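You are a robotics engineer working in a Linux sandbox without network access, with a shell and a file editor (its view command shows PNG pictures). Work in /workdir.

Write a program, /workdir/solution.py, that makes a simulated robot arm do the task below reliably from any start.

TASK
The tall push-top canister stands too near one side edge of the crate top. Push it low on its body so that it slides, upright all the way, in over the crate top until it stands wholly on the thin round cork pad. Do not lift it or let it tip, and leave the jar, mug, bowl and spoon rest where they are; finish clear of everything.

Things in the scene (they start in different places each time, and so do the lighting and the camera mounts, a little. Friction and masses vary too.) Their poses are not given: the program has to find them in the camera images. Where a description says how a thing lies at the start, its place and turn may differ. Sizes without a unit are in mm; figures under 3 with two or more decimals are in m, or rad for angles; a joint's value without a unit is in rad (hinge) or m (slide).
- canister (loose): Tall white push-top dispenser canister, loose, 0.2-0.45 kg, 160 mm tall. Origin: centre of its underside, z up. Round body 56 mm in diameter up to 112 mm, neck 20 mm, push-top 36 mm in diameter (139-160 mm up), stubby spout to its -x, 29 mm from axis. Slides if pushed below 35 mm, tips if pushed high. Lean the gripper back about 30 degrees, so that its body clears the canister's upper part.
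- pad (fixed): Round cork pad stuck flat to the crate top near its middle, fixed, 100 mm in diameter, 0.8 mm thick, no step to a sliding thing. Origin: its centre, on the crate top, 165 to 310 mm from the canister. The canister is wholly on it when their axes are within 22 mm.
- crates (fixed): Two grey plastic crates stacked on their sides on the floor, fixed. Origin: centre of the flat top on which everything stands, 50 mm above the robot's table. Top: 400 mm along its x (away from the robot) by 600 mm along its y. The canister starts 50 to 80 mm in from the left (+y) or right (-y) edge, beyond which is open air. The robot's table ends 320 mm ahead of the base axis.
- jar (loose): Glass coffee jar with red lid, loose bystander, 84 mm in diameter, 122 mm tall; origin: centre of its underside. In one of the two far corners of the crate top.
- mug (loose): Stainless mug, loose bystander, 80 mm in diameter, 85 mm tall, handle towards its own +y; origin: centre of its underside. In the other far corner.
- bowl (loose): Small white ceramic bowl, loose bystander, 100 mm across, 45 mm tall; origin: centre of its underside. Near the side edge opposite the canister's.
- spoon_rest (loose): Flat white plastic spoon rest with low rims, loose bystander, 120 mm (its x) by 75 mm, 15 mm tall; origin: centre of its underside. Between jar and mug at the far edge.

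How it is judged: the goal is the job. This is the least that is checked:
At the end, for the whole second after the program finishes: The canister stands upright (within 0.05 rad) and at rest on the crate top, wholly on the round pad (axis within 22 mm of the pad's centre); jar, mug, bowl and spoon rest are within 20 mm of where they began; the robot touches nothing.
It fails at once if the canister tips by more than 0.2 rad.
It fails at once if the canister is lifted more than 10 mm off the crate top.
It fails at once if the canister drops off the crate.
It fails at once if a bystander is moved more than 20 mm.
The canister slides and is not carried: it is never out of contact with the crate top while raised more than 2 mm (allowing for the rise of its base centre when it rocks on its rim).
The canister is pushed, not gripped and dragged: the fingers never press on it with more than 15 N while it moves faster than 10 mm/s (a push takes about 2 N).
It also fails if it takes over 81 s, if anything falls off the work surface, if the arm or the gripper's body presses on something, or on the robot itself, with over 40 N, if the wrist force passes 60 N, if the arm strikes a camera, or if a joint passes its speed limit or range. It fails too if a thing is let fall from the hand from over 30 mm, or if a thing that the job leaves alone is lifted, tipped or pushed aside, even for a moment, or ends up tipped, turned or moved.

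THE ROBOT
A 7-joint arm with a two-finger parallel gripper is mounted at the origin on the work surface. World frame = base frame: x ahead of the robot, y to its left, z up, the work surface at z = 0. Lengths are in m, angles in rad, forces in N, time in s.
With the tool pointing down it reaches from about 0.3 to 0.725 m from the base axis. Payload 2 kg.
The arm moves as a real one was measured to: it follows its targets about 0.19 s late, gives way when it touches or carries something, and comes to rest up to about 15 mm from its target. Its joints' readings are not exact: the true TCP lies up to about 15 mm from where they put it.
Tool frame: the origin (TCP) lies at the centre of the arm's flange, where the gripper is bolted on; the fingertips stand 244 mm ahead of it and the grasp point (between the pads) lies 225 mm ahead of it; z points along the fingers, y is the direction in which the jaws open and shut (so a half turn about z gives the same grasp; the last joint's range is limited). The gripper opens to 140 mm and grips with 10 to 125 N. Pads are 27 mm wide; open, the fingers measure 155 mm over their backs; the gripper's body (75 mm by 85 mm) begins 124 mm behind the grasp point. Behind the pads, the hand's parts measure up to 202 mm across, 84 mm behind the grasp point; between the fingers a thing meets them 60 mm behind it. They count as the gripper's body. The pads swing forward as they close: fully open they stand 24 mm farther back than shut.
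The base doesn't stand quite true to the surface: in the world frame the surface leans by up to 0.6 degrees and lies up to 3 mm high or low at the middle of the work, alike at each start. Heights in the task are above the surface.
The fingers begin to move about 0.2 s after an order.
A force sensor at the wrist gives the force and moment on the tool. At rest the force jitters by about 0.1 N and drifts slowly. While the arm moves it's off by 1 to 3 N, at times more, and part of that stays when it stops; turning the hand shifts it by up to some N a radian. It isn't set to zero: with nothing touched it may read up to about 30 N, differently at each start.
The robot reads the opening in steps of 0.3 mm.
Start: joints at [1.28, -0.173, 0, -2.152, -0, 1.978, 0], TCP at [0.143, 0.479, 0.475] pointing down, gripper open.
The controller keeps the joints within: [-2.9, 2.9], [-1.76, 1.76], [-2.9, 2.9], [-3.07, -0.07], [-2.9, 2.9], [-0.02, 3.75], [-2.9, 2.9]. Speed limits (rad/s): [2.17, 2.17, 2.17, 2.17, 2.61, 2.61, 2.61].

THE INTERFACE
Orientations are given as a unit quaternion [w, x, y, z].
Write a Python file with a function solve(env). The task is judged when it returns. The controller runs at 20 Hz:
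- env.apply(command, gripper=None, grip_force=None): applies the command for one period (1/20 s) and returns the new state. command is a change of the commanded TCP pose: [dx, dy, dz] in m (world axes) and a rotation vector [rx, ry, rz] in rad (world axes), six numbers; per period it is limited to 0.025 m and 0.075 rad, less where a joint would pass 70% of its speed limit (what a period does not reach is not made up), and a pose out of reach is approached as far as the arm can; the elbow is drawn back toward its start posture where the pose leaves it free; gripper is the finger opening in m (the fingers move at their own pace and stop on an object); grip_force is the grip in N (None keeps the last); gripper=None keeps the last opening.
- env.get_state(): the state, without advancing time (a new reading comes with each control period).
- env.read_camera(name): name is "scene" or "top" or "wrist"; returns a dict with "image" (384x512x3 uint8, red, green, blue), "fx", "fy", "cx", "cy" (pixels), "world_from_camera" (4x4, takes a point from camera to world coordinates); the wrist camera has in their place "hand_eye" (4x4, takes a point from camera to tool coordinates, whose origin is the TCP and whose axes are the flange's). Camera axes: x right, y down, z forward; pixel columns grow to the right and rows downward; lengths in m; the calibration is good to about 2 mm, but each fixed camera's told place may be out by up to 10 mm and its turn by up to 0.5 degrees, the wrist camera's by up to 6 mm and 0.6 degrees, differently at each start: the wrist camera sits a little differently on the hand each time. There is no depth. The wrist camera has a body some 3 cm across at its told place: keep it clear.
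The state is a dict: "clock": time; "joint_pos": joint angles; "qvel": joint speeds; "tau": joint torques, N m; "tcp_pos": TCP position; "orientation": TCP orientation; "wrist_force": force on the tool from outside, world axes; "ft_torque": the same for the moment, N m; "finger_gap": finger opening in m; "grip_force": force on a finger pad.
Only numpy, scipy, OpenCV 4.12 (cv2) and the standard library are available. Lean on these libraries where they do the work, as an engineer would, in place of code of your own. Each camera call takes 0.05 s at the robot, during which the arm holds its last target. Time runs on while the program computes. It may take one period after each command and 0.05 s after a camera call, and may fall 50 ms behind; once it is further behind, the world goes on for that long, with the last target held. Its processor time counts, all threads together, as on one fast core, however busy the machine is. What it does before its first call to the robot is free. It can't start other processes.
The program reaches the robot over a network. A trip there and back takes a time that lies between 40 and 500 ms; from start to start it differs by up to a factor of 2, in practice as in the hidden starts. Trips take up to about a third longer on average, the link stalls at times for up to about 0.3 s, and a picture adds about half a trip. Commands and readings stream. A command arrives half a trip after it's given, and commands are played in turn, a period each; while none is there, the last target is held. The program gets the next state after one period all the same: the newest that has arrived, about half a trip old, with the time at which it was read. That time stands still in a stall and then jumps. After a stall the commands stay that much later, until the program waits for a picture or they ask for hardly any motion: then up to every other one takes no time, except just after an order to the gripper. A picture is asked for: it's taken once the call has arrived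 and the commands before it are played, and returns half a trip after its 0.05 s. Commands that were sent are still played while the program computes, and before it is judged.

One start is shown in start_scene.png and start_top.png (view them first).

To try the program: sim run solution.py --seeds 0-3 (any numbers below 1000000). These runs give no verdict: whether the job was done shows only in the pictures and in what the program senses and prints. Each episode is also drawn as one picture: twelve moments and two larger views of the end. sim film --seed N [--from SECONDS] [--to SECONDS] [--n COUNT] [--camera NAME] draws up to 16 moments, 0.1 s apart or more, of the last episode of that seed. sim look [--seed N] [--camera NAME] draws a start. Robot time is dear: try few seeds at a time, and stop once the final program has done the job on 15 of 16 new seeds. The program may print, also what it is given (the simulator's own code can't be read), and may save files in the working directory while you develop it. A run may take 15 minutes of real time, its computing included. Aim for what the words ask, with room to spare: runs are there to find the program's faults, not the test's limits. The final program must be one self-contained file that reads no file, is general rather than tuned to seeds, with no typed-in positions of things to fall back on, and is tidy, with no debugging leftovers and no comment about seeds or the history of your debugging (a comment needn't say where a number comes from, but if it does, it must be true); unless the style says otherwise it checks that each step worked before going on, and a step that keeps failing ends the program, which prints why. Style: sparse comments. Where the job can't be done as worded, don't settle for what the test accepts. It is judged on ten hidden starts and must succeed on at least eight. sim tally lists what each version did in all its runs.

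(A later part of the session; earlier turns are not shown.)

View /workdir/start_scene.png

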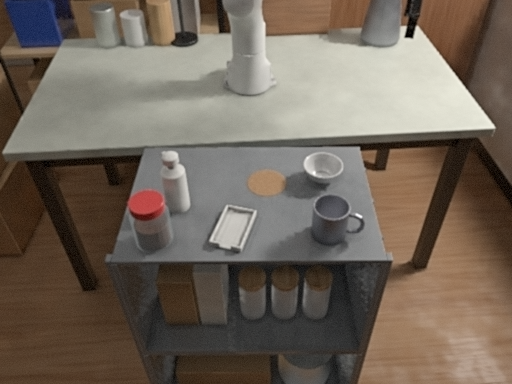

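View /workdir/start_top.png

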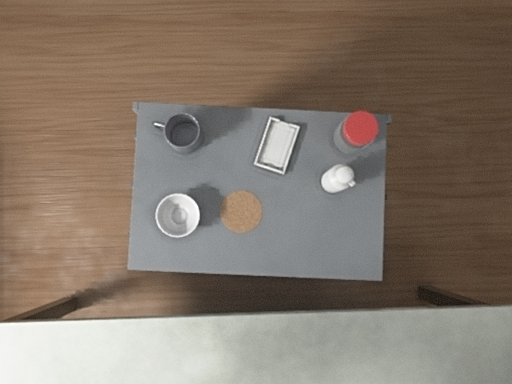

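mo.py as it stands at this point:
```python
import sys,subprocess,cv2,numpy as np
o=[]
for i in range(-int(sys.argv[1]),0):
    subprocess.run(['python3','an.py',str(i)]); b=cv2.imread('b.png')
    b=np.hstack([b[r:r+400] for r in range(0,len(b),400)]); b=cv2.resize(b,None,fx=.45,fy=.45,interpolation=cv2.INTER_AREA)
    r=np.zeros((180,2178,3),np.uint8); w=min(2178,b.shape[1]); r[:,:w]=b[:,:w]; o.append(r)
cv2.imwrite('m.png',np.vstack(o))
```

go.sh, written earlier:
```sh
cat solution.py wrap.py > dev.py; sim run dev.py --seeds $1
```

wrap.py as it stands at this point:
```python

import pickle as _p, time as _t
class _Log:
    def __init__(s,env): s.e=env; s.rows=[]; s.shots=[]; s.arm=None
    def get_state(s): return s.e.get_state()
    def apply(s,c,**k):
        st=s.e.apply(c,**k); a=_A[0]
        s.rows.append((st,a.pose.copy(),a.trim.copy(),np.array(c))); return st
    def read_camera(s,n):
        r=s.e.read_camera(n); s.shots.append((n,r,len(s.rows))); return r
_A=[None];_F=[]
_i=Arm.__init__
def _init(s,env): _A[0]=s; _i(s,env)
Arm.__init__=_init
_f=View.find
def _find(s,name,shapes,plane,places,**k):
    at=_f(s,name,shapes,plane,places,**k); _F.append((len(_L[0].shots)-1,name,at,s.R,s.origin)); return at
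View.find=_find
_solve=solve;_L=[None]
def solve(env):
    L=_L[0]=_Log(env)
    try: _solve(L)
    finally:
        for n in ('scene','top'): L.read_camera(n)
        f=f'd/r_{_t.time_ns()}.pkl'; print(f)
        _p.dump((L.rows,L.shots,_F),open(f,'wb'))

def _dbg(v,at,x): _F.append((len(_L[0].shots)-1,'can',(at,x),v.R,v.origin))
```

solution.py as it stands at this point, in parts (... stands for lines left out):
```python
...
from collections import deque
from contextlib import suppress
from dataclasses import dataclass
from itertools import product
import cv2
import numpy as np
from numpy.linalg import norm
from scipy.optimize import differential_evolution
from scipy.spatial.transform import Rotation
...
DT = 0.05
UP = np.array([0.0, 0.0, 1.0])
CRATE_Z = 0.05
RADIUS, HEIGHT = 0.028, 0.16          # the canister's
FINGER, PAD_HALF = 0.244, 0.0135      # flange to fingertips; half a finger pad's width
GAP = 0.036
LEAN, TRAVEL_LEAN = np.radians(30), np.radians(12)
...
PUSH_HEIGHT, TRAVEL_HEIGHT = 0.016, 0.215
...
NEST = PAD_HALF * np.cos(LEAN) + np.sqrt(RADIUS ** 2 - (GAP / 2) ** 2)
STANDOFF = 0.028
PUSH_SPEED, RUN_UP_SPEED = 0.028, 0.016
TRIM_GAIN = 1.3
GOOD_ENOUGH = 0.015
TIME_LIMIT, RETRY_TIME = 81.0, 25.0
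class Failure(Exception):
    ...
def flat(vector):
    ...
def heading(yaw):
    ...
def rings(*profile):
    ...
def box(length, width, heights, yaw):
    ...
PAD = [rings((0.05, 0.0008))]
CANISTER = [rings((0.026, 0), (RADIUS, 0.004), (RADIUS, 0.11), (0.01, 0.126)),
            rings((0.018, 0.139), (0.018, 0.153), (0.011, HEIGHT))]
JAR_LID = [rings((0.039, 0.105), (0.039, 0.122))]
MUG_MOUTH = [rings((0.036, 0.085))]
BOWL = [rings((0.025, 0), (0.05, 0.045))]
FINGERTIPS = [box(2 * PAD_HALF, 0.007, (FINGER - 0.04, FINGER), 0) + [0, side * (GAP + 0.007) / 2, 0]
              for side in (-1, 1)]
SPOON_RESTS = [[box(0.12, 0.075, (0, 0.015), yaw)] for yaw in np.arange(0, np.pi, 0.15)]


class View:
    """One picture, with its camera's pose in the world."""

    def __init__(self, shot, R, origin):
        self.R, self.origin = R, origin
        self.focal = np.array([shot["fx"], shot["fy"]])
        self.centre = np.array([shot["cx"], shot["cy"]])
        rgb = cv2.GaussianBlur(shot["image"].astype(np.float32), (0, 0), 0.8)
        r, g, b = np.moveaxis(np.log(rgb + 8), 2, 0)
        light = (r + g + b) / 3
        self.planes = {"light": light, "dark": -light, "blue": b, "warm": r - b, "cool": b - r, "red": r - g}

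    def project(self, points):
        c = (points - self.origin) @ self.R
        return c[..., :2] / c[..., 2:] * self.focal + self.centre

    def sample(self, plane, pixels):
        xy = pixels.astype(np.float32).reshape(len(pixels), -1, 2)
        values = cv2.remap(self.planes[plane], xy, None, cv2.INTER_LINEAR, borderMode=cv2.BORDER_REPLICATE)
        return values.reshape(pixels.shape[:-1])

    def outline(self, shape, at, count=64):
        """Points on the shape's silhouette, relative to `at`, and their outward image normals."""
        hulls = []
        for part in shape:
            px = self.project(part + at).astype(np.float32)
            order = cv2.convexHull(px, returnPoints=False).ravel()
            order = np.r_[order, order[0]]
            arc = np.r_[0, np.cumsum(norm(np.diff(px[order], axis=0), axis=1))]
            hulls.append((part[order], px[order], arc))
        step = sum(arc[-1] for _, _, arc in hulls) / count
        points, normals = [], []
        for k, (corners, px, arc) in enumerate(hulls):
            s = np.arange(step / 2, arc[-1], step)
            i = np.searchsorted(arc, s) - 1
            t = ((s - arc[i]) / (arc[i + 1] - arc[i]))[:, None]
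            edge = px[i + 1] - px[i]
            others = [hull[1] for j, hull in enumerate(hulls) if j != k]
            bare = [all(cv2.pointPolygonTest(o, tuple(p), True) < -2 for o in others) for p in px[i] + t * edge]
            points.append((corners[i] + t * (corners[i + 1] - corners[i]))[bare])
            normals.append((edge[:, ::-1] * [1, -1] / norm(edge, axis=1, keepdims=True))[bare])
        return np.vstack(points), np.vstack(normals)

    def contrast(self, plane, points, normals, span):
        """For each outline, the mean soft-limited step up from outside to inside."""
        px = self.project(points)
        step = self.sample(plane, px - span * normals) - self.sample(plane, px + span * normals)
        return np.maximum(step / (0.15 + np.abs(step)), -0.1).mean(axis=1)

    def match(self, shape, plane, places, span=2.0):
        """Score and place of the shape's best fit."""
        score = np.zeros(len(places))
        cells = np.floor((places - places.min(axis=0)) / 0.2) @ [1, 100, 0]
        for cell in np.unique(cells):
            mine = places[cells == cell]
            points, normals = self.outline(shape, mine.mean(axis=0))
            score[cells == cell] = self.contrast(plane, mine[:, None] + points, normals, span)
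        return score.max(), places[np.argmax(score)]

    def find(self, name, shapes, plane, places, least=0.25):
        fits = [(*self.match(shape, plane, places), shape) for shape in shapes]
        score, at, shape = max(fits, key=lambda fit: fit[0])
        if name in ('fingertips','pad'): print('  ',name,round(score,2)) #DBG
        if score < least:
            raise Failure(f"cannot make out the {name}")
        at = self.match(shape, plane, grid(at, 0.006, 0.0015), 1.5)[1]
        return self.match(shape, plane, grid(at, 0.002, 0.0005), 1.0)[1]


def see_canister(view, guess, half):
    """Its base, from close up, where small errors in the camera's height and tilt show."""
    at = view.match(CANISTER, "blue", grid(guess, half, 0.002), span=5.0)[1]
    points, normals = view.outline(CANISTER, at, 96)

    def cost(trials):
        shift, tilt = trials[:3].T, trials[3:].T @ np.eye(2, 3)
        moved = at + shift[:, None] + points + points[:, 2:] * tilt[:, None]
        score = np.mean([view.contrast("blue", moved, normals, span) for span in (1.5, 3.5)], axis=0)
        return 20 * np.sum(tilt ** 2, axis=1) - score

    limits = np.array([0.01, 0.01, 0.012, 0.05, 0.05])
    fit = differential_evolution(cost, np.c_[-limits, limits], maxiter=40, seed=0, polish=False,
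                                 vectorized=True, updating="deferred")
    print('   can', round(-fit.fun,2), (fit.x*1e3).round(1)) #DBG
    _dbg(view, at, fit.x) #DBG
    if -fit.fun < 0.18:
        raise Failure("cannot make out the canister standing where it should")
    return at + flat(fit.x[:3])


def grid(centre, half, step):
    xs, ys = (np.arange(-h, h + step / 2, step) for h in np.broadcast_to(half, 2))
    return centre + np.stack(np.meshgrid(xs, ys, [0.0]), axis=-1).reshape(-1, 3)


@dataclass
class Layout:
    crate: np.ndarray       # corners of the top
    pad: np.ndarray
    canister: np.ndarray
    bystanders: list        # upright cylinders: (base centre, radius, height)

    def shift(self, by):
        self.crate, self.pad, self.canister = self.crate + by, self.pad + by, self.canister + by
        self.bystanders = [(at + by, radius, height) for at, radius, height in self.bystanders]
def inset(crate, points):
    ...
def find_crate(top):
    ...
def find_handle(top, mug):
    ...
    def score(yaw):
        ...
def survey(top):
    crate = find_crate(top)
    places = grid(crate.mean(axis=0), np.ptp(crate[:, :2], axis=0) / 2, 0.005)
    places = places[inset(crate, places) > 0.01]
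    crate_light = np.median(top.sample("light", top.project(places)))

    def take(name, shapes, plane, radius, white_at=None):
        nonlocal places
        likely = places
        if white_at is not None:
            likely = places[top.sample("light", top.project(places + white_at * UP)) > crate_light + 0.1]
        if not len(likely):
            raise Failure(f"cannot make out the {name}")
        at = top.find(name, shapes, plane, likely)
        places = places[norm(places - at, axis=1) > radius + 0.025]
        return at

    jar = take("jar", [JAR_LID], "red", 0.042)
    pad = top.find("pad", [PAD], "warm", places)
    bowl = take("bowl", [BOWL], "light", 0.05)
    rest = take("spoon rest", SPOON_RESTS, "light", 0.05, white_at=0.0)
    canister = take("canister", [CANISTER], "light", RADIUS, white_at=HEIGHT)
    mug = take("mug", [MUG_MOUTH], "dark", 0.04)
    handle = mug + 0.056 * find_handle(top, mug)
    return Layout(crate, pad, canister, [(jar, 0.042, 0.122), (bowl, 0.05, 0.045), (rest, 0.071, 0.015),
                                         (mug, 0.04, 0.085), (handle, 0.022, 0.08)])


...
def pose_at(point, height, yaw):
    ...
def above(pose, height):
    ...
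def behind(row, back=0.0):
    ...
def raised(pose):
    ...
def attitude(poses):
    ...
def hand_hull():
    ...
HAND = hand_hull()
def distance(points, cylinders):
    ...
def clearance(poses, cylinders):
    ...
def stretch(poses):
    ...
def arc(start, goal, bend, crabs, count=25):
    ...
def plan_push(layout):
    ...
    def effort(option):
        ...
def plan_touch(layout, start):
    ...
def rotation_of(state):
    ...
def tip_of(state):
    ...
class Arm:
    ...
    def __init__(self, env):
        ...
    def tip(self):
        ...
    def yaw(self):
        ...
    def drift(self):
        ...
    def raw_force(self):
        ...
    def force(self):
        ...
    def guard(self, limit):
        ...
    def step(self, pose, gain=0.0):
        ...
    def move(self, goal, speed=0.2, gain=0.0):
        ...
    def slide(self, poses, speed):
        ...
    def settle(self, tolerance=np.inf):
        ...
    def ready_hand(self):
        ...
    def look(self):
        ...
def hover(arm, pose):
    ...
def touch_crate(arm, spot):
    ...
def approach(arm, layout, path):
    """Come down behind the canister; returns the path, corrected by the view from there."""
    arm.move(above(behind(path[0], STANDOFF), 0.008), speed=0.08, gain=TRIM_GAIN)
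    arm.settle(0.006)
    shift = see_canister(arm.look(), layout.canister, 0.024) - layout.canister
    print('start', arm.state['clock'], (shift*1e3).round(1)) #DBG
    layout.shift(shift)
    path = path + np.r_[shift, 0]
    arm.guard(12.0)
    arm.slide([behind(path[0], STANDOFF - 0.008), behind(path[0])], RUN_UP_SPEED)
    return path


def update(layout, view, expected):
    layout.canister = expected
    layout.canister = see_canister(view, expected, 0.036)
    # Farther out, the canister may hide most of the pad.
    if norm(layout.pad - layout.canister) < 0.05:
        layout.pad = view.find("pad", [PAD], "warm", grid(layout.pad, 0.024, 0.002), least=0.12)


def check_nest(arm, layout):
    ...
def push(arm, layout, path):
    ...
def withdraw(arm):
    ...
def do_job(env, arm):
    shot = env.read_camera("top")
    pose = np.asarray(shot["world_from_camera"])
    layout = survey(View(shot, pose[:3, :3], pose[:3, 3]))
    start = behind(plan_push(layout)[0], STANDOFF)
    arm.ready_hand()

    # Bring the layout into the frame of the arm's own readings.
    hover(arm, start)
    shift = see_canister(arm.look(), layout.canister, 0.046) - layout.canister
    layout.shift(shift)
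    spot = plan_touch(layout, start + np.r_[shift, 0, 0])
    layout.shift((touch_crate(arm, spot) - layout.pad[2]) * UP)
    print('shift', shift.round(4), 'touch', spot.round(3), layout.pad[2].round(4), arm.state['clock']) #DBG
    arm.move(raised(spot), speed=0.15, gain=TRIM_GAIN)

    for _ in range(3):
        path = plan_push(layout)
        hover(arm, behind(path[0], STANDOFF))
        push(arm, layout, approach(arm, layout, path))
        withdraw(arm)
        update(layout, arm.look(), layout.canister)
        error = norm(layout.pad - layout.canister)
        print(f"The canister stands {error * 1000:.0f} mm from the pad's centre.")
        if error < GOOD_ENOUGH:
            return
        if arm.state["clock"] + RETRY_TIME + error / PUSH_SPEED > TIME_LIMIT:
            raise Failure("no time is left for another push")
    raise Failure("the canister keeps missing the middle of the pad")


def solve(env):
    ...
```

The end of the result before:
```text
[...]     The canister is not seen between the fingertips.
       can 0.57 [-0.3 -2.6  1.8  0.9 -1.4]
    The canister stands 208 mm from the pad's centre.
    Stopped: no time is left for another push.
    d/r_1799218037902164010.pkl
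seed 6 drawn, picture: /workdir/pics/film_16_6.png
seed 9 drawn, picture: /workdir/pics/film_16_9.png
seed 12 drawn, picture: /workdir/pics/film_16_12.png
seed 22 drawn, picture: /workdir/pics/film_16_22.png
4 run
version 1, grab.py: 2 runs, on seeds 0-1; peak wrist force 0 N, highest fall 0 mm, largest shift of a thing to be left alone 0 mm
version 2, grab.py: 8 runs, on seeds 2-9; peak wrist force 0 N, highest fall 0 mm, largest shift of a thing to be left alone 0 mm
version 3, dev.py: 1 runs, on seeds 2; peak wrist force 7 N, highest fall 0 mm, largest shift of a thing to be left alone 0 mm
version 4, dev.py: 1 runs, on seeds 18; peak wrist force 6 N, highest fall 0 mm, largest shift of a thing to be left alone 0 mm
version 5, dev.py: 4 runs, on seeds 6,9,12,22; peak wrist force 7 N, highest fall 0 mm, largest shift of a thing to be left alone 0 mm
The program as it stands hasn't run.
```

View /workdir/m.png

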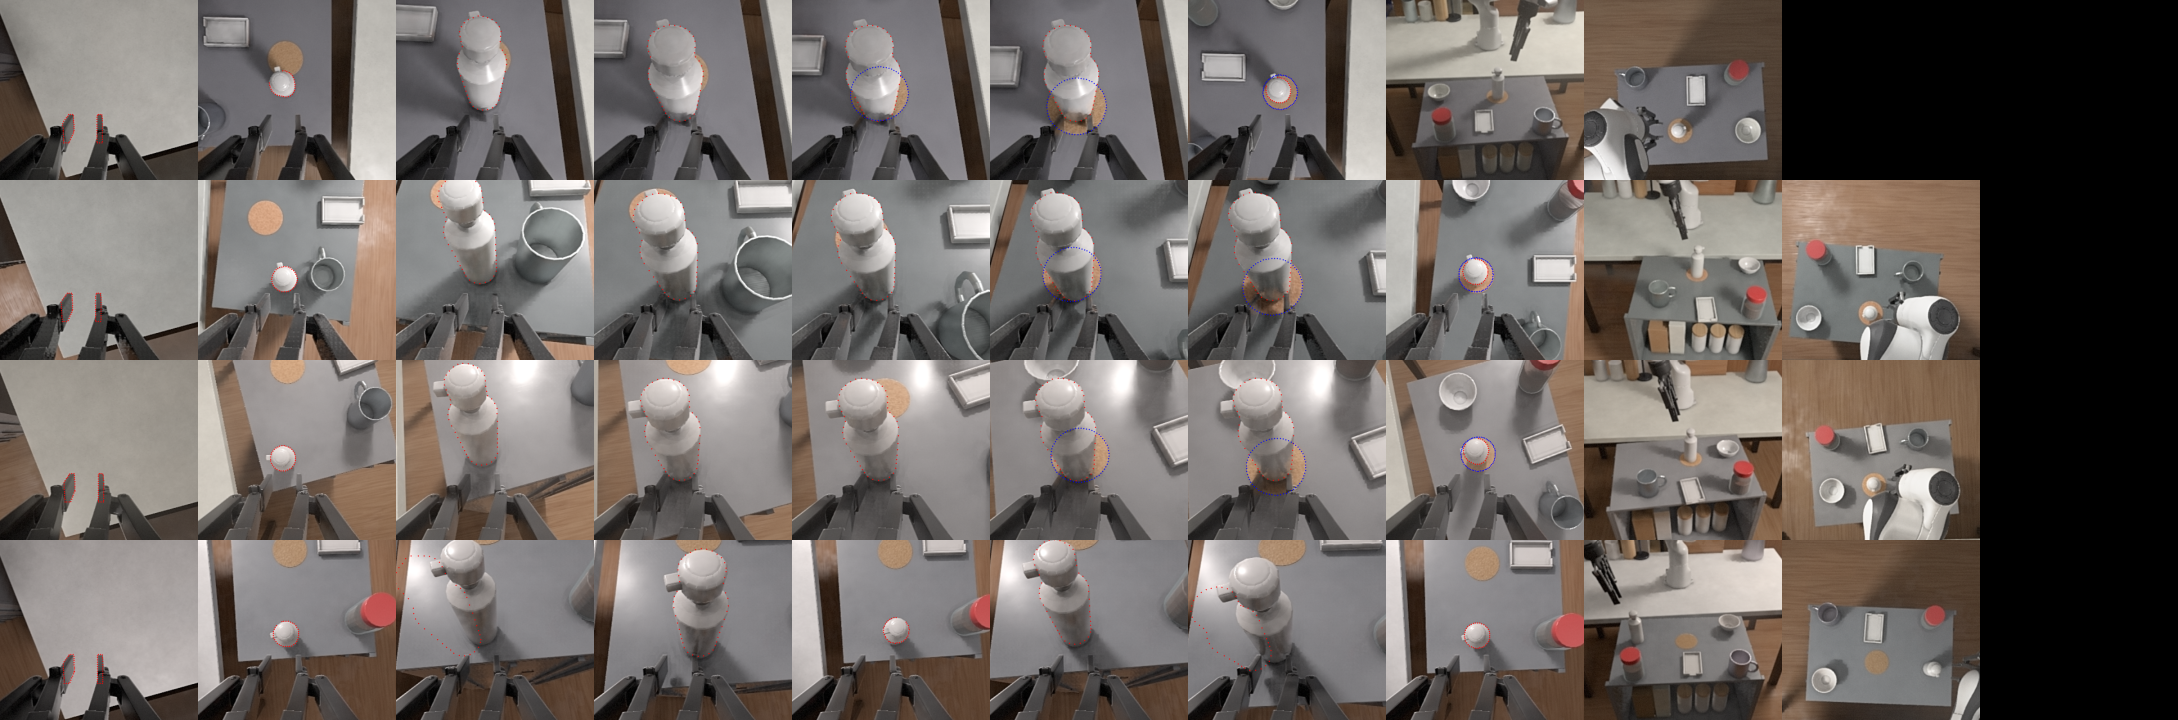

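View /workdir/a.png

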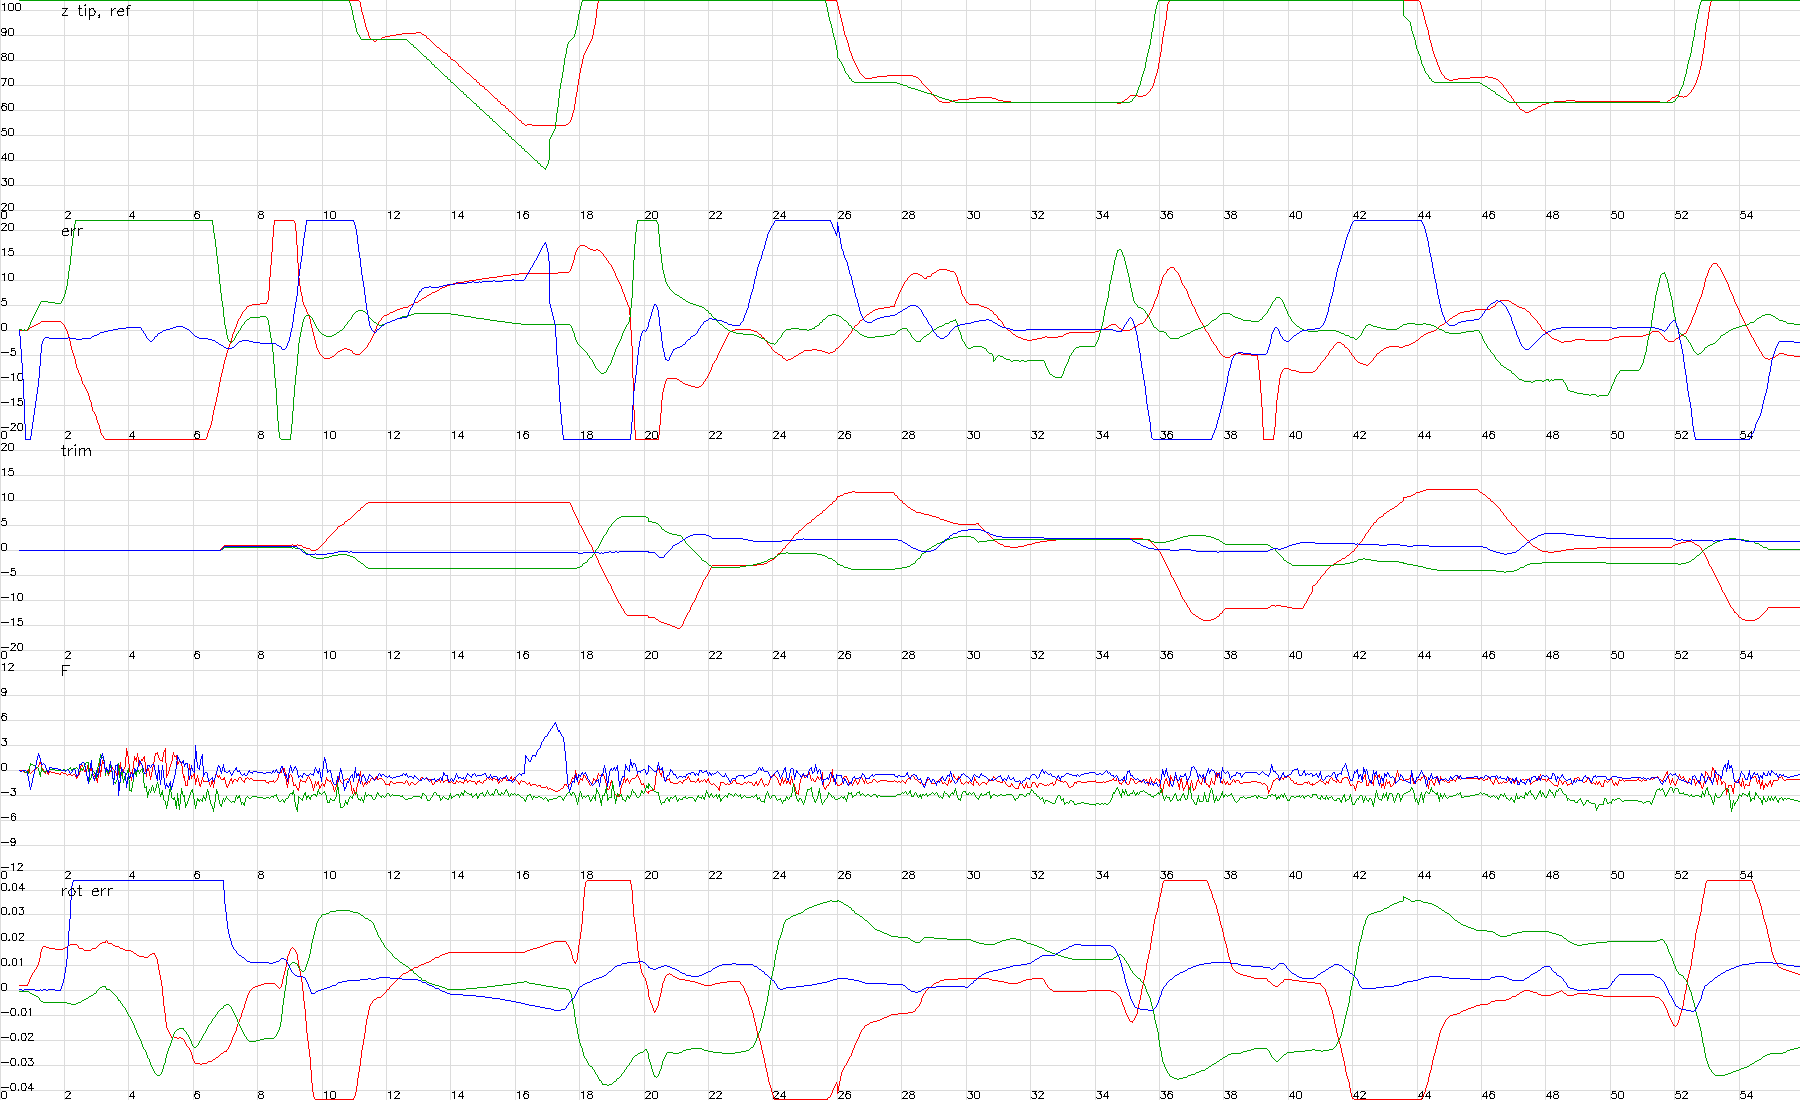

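```bash
cd /workdir; python3 - <<'E'
s=open('solution.py').read()
def rep(a,b):
    global s
    assert a in s,a
    s=s.replace(a,b)
rep('"dark": -light, "blue": b,','"dark": -light,')
rep("""        rgb = cv2.GaussianBlur(shot["image"].astype(np.float32), (0, 0), 0.8)
        r, g, b = np.moveaxis(np.log(rgb + 8), 2, 0)
""","""        self.log_rgb = np.log(cv2.GaussianBlur(shot["image"].astype(np.float32), (0, 0), 0.8) + 8)
        r, g, b = np.moveaxis(self.log_rgb, 2, 0)
""")
a=s.index("    def contrast(self");b=s.index("    def find(self")
s=s[:a]+'''    def match(self, shape, plane, places, span=2.0):
        """Score and place of the outline with the clearest step up from outside to inside."""
        score = np.zeros(len(places))
        cells = np.floor((places - places.min(axis=0)) / 0.2) @ [1, 100, 0]
        for cell in np.unique(cells):
            mine = places[cells == cell]
            points, normals = self.outline(shape, mine.mean(axis=0))
            px = self.project(mine[:, None] + points)
            step = sample(self.planes[plane], px - span * normals) - sample(self.planes[plane], px + span * normals)
            score[cells == cell] = np.maximum(step / (0.15 + np.abs(step)), -0.1).mean(axis=1)
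        return score.max(), places[np.argmax(score)]

    def edges(self):
        """Edge strength (0 to 1) times the cosine and sine of twice the edge normal's angle."""
        dx, dy = (cv2.Sobel(self.log_rgb, cv2.CV_32F, *order, scale=1 / 8) for order in ((1, 0), (0, 1)))
        field = np.dstack([np.mean(dx * dx - dy * dy, axis=2), np.mean(2 * dx * dy, axis=2)])
        return field / (0.015 ** 2 + norm(field, axis=2, keepdims=True))

'''+s[b:]
a=s.index("    def sample(self");b=s.index("    def outline(self")
s=s[:a]+s[b:]
rep("class View:",'''def sample(image, pixels):
    xy = pixels.astype(np.float32).reshape(len(pixels), -1, 2)
    values = cv2.remap(image, xy, None, cv2.INTER_LINEAR, borderMode=cv2.BORDER_REPLICATE)
    return values.reshape(pixels.shape[:-1] + image.shape[2:])


def grid(centre, half, step):
    xs, ys = (np.arange(-h, h + step / 2, step) for h in np.broadcast_to(half, 2))
    return centre + np.stack(np.meshgrid(xs, ys, [0.0]), axis=-1).reshape(-1, 3)


class View:''')
s=s.replace('top.sample("light", ','sample(top.planes["light"], ')
a=s.index("def see_canister");b=s.index("@dataclass")
s=s[:a]+'''def see_canister(view, guess, half):
    """Its base, in a wrist picture.

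    Shade and glare can make it darker than the crate, so edges of either sign count.
    From so near, small errors in the camera's height and tilt show, and are fitted too.
    """
    edges = view.edges()

    def cost(trials, at, field, points, normals):
        shift, tilt = trials[:3].T, trials[3:].T @ np.eye(2, 3)
        found = sample(field, view.project(at + shift[:, None] + points + points[:, 2:] * tilt[:, None]))
        nx, ny = normals.T
        agreement = found[..., 0] * (nx * nx - ny * ny) + found[..., 1] * 2 * nx * ny
        return 20 * np.sum(tilt ** 2, axis=1) - agreement.mean(axis=1)

    places = grid(np.zeros(3), half, 0.0015)
    upright = np.c_[places, np.zeros((len(places), 2))].T
    coarse = cost(upright, guess, cv2.GaussianBlur(edges, (0, 0), 3.0), *view.outline(CANISTER, guess))
    at = guess + places[np.argmin(coarse)]
    limits = np.array([0.01, 0.01, 0.012, 0.05, 0.05])
    fit = differential_evolution(cost, np.c_[-limits, limits], maxiter=50, seed=0, polish=False,
                                 args=(at, cv2.GaussianBlur(edges, (0, 0), 1.0), *view.outline(CANISTER, at, 96)),
                                 vectorized=True, updating="deferred")
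    print('   can', round(-fit.fun,2), (fit.x*1e3).round(1)) #DBG
    _dbg(view, at, fit.x, -fit.fun) #DBG
    if -fit.fun < 0.35:
        raise Failure("cannot make out the canister standing where it should")
    return at + flat(fit.x[:3])


'''+s[b:]
open('solution.py','w').write(s)
E
sed -i 's/def _dbg(v,at,x)/def _dbg(v,at,x,sc)/' wrap.py
cat > t4.py <<'E'
import pickle,glob,time,builtins
import solution as S
from solution import *
S.print=lambda *a:None
last=[0]
S._dbg=lambda v,at,x,sc: last.__setitem__(0,(at,x,sc))
def run(v,g,h):
    try: see_canister(v,g,h)
    except Failure: pass
    return last[0]
o=[];rng=np.random.default_rng(0)
for f in sorted(glob.glob('d/r_*.pkl'))[1:]:
    rows,shots,F=pickle.load(open(f,'rb'))
    for j,name,a,R,og in F:
        if name!='can': continue
        v=View(shots[j][1],R,og); g=a[0]+flat(a[1][:3])
        t=time.process_time(); at,x,sc=run(v,g,.04); t=time.process_time()-t
        p=at+flat(x[:3]); r=[run(v,p+flat(rng.uniform(-.018,.018,3)),.024) for _ in range(3)]
        wrong=max(run(v,p+.05*heading(k),.024)[2] for k in (0,1.57,3.14,4.71))
        print(j,f'{sc:.2f} wrong {wrong:.2f} vs old {norm(p-g)*1e3:.1f} spread',[round(norm(q[0]+flat(q[1][:3])-p)*1e3,1).item() for q in r],(x[2:]*1e3).round(),f'{t:.2f}')
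        im=shots[j][1]['image'][:,:,::-1].copy(); q,_=v.outline(CANISTER,at)
        for u in v.project(at+q+x[:3]+q[:,2:]*[x[3],x[4],0]): cv2.circle(im,tuple(np.round(u).astype(int)),1,(0,0,255),-1)
        o.append(im[:260,130:340])
while len(o)%10:o.append(o[0]*0)
cv2.imwrite('m.png',np.vstack([np.hstack(o[i:i+10]) for i in range(0,len(o),10)]))
E
OMP_NUM_THREADS=1 python3 t4.py
```

View /workdir/m.png

```text
2 0.74 wrong 0.41 vs old 1.7 spread [0.2, 0.5, 0.3] [  6. -32.  10.] 0.06
3 0.82 wrong 0.30 vs old 0.4 spread [0.3, 0.3, 0.2] [  4. -23.  -7.] 0.09
4 0.75 wrong 0.44 vs old 0.3 spread [0.5, 0.1, 0.0] [  5. -26.  -3.] 0.09
5 0.62 wrong 0.33 vs old 0.8 spread [0.4, 0.3, 0.2] [  3. -24.  -8.] 0.09
6 0.67 wrong 0.34 vs old 1.0 spread [0.1, 0.2, 0.2] [  3. -30.   2.] 0.07
7 0.65 wrong 0.34 vs old 1.1 spread [0.2, 0.3, 0.3] [  3. -29.   7.] 0.10
8 0.86 wrong 0.41 vs old 1.2 spread [0.1, 0.3, 0.2] [ -1. -14.   8.] 0.06
2 0.85 wrong 0.50 vs old 0.4 spread [0.4, 0.6, 0.4] [ -1. -19.  20.] 0.05
3 0.79 wrong 0.35 vs old 0.4 spread [0.3, 0.7, 0.5] [ -3. -26.  -9.] 0.08
4 0.76 wrong 0.35 vs old 0.3 spread [0.2, 0.3, 0.0] [ -2. -24.   2.] 0.08
5 0.77 wrong 0.35 vs old 0.4 spread [0.2, 0.3, 0.4] [ -2. -24.  -2.] 0.08
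6 0.77 wrong 0.27 vs old 0.5 spread [0.1, 0.2, 0.1] [ -2. -23.  -2.] 0.08
7 0.83 wrong 0.35 vs old 0.8 spread [0.2, 0.2, 0.6] [ -6. -17.  22.] 0.04
2 0.79 wrong 0.69 vs old 0.8 spread [0.8, 0.1, 0.6] [-2. -1.  2.] 0.05
3 0.60 wrong 0.38 vs old 1.6 spread [0.4, 0.3, 0.7] [ 4.  0. 21.] 0.08
4 0.66 wrong 0.26 vs old 0.7 spread [0.2, 0.0, 0.2] [ 5.  1. 22.] 0.08
5 0.65 wrong 0.30 vs old 1.1 spread [0.2, 0.2, 0.3] [ 5. -2. 20.] 0.08
6 0.67 wrong 0.30 vs old 1.7 spread [0.2, 0.3, 0.3] [ 5. -2. 16.] 0.07
7 0.69 wrong 0.31 vs old 1.6 spread [0.2, 0.2, 0.2] [ 5. -4. 19.] 0.08
8 0.81 wrong 0.38 vs old 0.3 spread [0.5, 0.4, 0.3] [ 0. -3. -4.] 0.05
2 0.73 wrong 0.31 vs old 0.7 spread [0.7, 1.1, 1.0] [-6. -0.  2.] 0.05
3 0.59 wrong 0.23 vs old 1.2 spread [1.3, 0.2, 1.0] [-1.  1. 19.] 0.08
4 0.57 wrong 0.29 vs old 0.6 spread [0.7, 0.7, 0.3] [-0.  2. 19.] 0.09
5 0.61 wrong 0.25 vs old 0.6 spread [0.3, 0.2, 0.4] [-0. -5. 28.] 0.08
6 0.63 wrong 0.28 vs old 0.8 spread [0.1, 0.3, 4.6] [ 0. -8. 30.] 0.07
7 0.57 wrong 0.27 vs old 3.7 spread [4.3, 3.9, 3.9] [  0. -11.  -1.] 0.08
8 0.69 wrong 0.29 vs old 0.2 spread [0.7, 0.2, 0.2] [-4.  4.  1.] 0.05
2 0.67 wrong 0.37 vs old 0.7 spread [0.3, 0.4, 0.4] [-2. -7.  6.] 0.06
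3 0.53 wrong 0.34 vs old 35.7 spread [0.6, 0.4, 0.4] [ 3. -1. 26.] 0.07
4 0.54 wrong 0.26 vs old 3.7 spread [0.1, 0.4, 0.2] [ 5.  2. 23.] 0.08
5 0.62 wrong 0.29 vs old 0.4 spread [0.2, 0.4, 0.5] [  6. -11. -19.] 0.05
6 0.61 wrong 0.37 vs old 2.7 spread [0.7, 0.9, 0.5] [ 3.  0. 30.] 0.07
7 0.58 wrong 0.26 vs old 36.8 spread [0.3, 0.5, 0.6] [ 3. -2. 28.] 0.08
8 0.68 wrong 0.34 vs old 1.2 spread [1.1, 0.8, 0.8] [ 1. -3.  7.] 0.06
```

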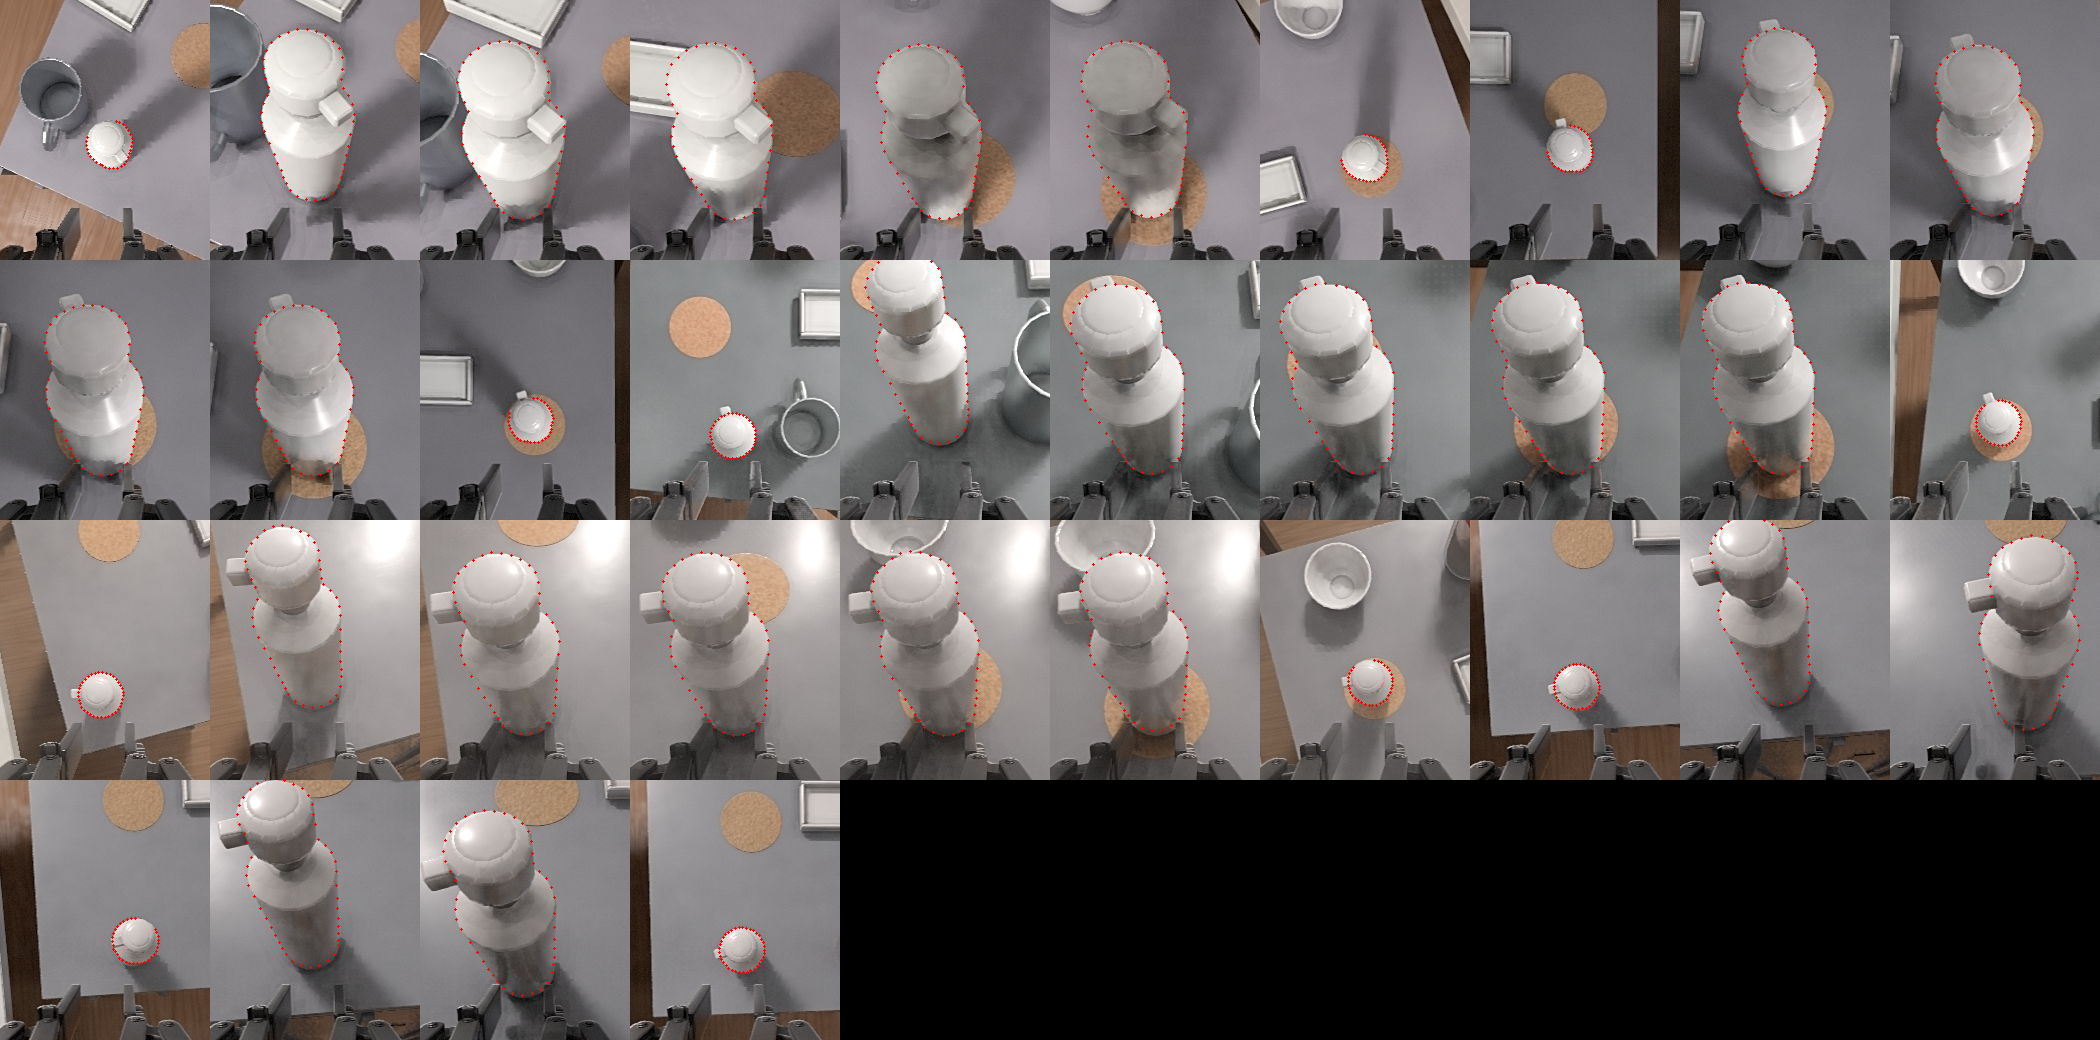

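```bash
cd /workdir; sed -i 's/fit.fun < 0.35/fit.fun < 0.38/; s/layout.canister, 0.046)/layout.canister, 0.036)/; s/see_canister(arm.look(), layout.canister, 0.024)/see_canister(arm.look(), layout.canister, 0.015)/; s/see_canister(view, expected, 0.036)/see_canister(view, expected, 0.03)/' solution.py; sh go.sh 6,25,14,36 | grep -v '^ *\(pad\|fingertips\|cam\)'; python3 mo.py 4; sim tally | tail -2
```

View /workdir/m.png

```text
seed 6: ran (51.32 s, 0.35 s of it while the program computed)
  peaks (forces smoothed over 0.04 s; joint_speed as a share of its limit): {'wrist_N': 6.55, 'joint_speed': 0.44}
  printed:
    plan [ 0.  0.  0. 43. 89.]
       can 0.67 [ 0.9 -1.1 -2.1 -4.9  6.3]
    shift [ 0.0024 -0.0071  0.    ] touch [ 0.456 -0.278  0.066  1.456  0.524] 0.0471 17.6833
    plan [ 0.  0.  0. 43. 90.]
       can 0.57 [ 0.  -6.5  2.5 -1.6 27.7]
    start 27.7167 [0. 4. 0.]
       can 0.57 [ 1.  -8.7  4.2 -0.1 26. ]
    leg 32.9 off [-0.5 -1.2] pad [ 0.5798 -0.0083] rem [ 28.1 232.5] miss [-1.1 -8.2  0.3]
       can 0.55 [ 1.3 -9.1  4.7 -6.2 25.9]
    leg 37.5 off [-0.2 -1.6] pad [ 0.5798 -0.0083] rem [ 15.4 129.3] miss [-0.5 -4.3  0.2]
       can 0.57 [  2.9  -7.6   4.3 -10.7  19.8]
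    leg 42.5 off [-0.1 -0.1] pad [ 0.5828 -0.0108] rem [ 5.2 16.6] miss [-0.3 -3.3  0.1]
       can 0.55 [ 1.9 -6.7  4.8 -4.7 10.3]
    leg 44.3 off [-1.1  0.8] pad [ 0.5828 -0.0113] rem [ 1.3 -2.9] miss [-0.6 -1.9 -0. ]
       can 0.69 [ 1.4 -2.3  5.3 -6.2 18.8]
    The canister stands 2 mm from the pad's centre.
    d/r_1799218156764748929.pkl
seed 25: ran (40.25 s, 0.39 s of it while the program computed)
  peaks (forces smoothed over 0.04 s; joint_speed as a share of its limit): {'wrist_N': 6.69, 'joint_speed': 0.32}
  printed:
    plan [  0.   0.   0. 110.  63.]
       can 0.7 [  2.6  -0.7  -4.2 -23.5   6.2]
    shift [ 0.0251 -0.0052  0.    ] touch [0.47  0.155 0.066 5.049 0.524] 0.0511 13.1917
    plan [  0.   0.   0. 110.  66.]
       can 0.72 [  2.2   1.2   0.1 -19.2 -13. ]
    start 20.7167 [-6.8  5.7  0. ]
       can 0.67 [  1.8   1.    1.  -23.1  -7.7]
    leg 25.2 off [ 0.3 -0.5] pad [ 0.513  -0.0789] rem [  48.5 -134.7] miss [-2.2  4.6 -0.8]
       can 0.66 [  1.5   1.2  -0.2 -12.6 -15. ]
    leg 28.2 off [-0.  -0.3] pad [ 0.513  -0.0789] rem [ 28.4 -79.4] miss [-1.   3.1  0. ]
       can 0.65 [  1.5   0.8   0.3 -13.4  -9.4]
    leg 31.2 off [ 0.  -0.7] pad [ 0.5105 -0.0784] rem [  7.4 -25.1] miss [-1.5  2.6  0.7]
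       can 0.67 [  1.3   1.2   0.5 -11.7 -11.8]
    leg 33.1 off [-0.2 -0.3] pad [ 0.5095 -0.0794] rem [-0.5 -1. ] miss [-1.3  2.4  1.4]
       can 0.72 [  0.8  -1.   -1.5 -16.6  13. ]
    The canister stands 3 mm from the pad's centre.
    d/r_1799218146377864840.pkl
seed 14: ran (38.79 s, 0.26 s of it while the program computed)
  peaks (forces smoothed over 0.04 s; joint_speed as a share of its limit): {'wrist_N': 5.72, 'joint_speed': 0.26}
  printed:
    plan [ 0. 20. 10. 41. 89.]
       can 0.7 [  4.3  -2.   -3.7 -40.2  15. ]
    shift [ 0.0178 -0.0185  0.    ] touch [0.619 0.199 0.066 4.765 0.524] 0.0541 13.2083
    plan [ 0. 20. 10. 41. 90.]
       can 0.81 [  2.9   0.6   0.5 -29.9  -9.5]
    start 20.5917 [-4.6  5.1  0. ]
       can 0.74 [  4.3  -0.1   0.3 -33.4  -5.5]
    leg 25.1 off [ 1.3 -0.1] pad [ 0.5714 -0.02  ] rem [ -40.7 -132.8] miss [ 1.1  7.5 -0.3]
       can 0.71 [  3.4   0.1  -0.6 -26.5  -5.7]
    leg 30.0 off [0.4 0.1] pad [ 0.5704 -0.017 ] rem [ -9.3 -20.1] miss [1.2 3.8 0.5]
       can 0.72 [  3.9   0.4  -0.1 -31.1  -4.7]
    leg 31.8 off [0.9 0.4] pad [ 0.5699 -0.018 ] rem [-2.3  0.1] miss [1.6 2.6 0.5]
       can 0.73 [  2.6  -2.   -3.3 -27.5  19.9]
    The canister stands 1 mm from the pad's centre.
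    d/r_1799218147904427246.pkl
seed 36: ran (44.47 s, 0.56 s of it while the program computed)
  peaks (forces smoothed over 0.04 s; joint_speed as a share of its limit): {'wrist_N': 6.01, 'joint_speed': 0.28}
  printed:
    plan [15. 20. 20. 37. 92.]
       can 0.85 [  3.3  -1.8   1.3 -27.5  17.2]
    shift [ 0.0168 -0.0078  0.    ] touch [0.646 0.229 0.066 4.855 0.524] 0.0548 13.8417
    plan [22. 20. 20. 33. 91.]
       can 0.77 [  4.5  -2.   -2.8 -26.   -2.3]
    start 23.4083 [-3.   5.5  0. ]
       can 0.65 [  3.8  -1.7  -3.2 -21.7  -3.6]
    leg 27.8 off [ 0.8 -0.2] pad [ 0.5623 -0.0143] rem [ -92.  -153.3] miss [ 4.6  3.4 -1. ]
       can 0.64 [  4.   -3.4  -2.8 -30.    3.4]
    leg 31.5 off [ 1.  -0.4] pad [ 0.5623 -0.0143] rem [-64.6 -78.7] miss [ 0.5  1.5 -0.2]
       can 0.7 [  2.8  -4.3  -3.3 -29.    9.1]
    leg 35.3 off [ 1.3 -1.3] pad [ 0.5613 -0.0133] rem [-19.5 -14.6] miss [-1.1  0.3  0. ]
       can 0.72 [  2.7  -5.4  -4.3 -27.6  11.4]
    leg 37.4 off [ 1.2 -2.4] pad [ 0.5598 -0.0133] rem [-0.6  1.6] miss [-0.8 -0.6 -0.2]
       can 0.84 [  0.1  -1.  -10.   -1.7  10.3]
    The canister stands 3 mm from the pad's centre.
    d/r_1799218149212275494.pkl
seed 6 drawn, picture: /workdir/pics/film_20_6.png
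seed 14 drawn, picture: /workdir/pics/film_20_14.png
seed 25 drawn, picture: /workdir/pics/film_20_25.png
seed 36 drawn, picture: /workdir/pics/film_20_36.png
4 run
version 6, dev.py: 4 runs, on seeds 6,14,25,36; peak wrist force 7 N, highest fall 0 mm, largest shift of a thing to be left alone 0 mm
The program as it stands hasn't run.
```

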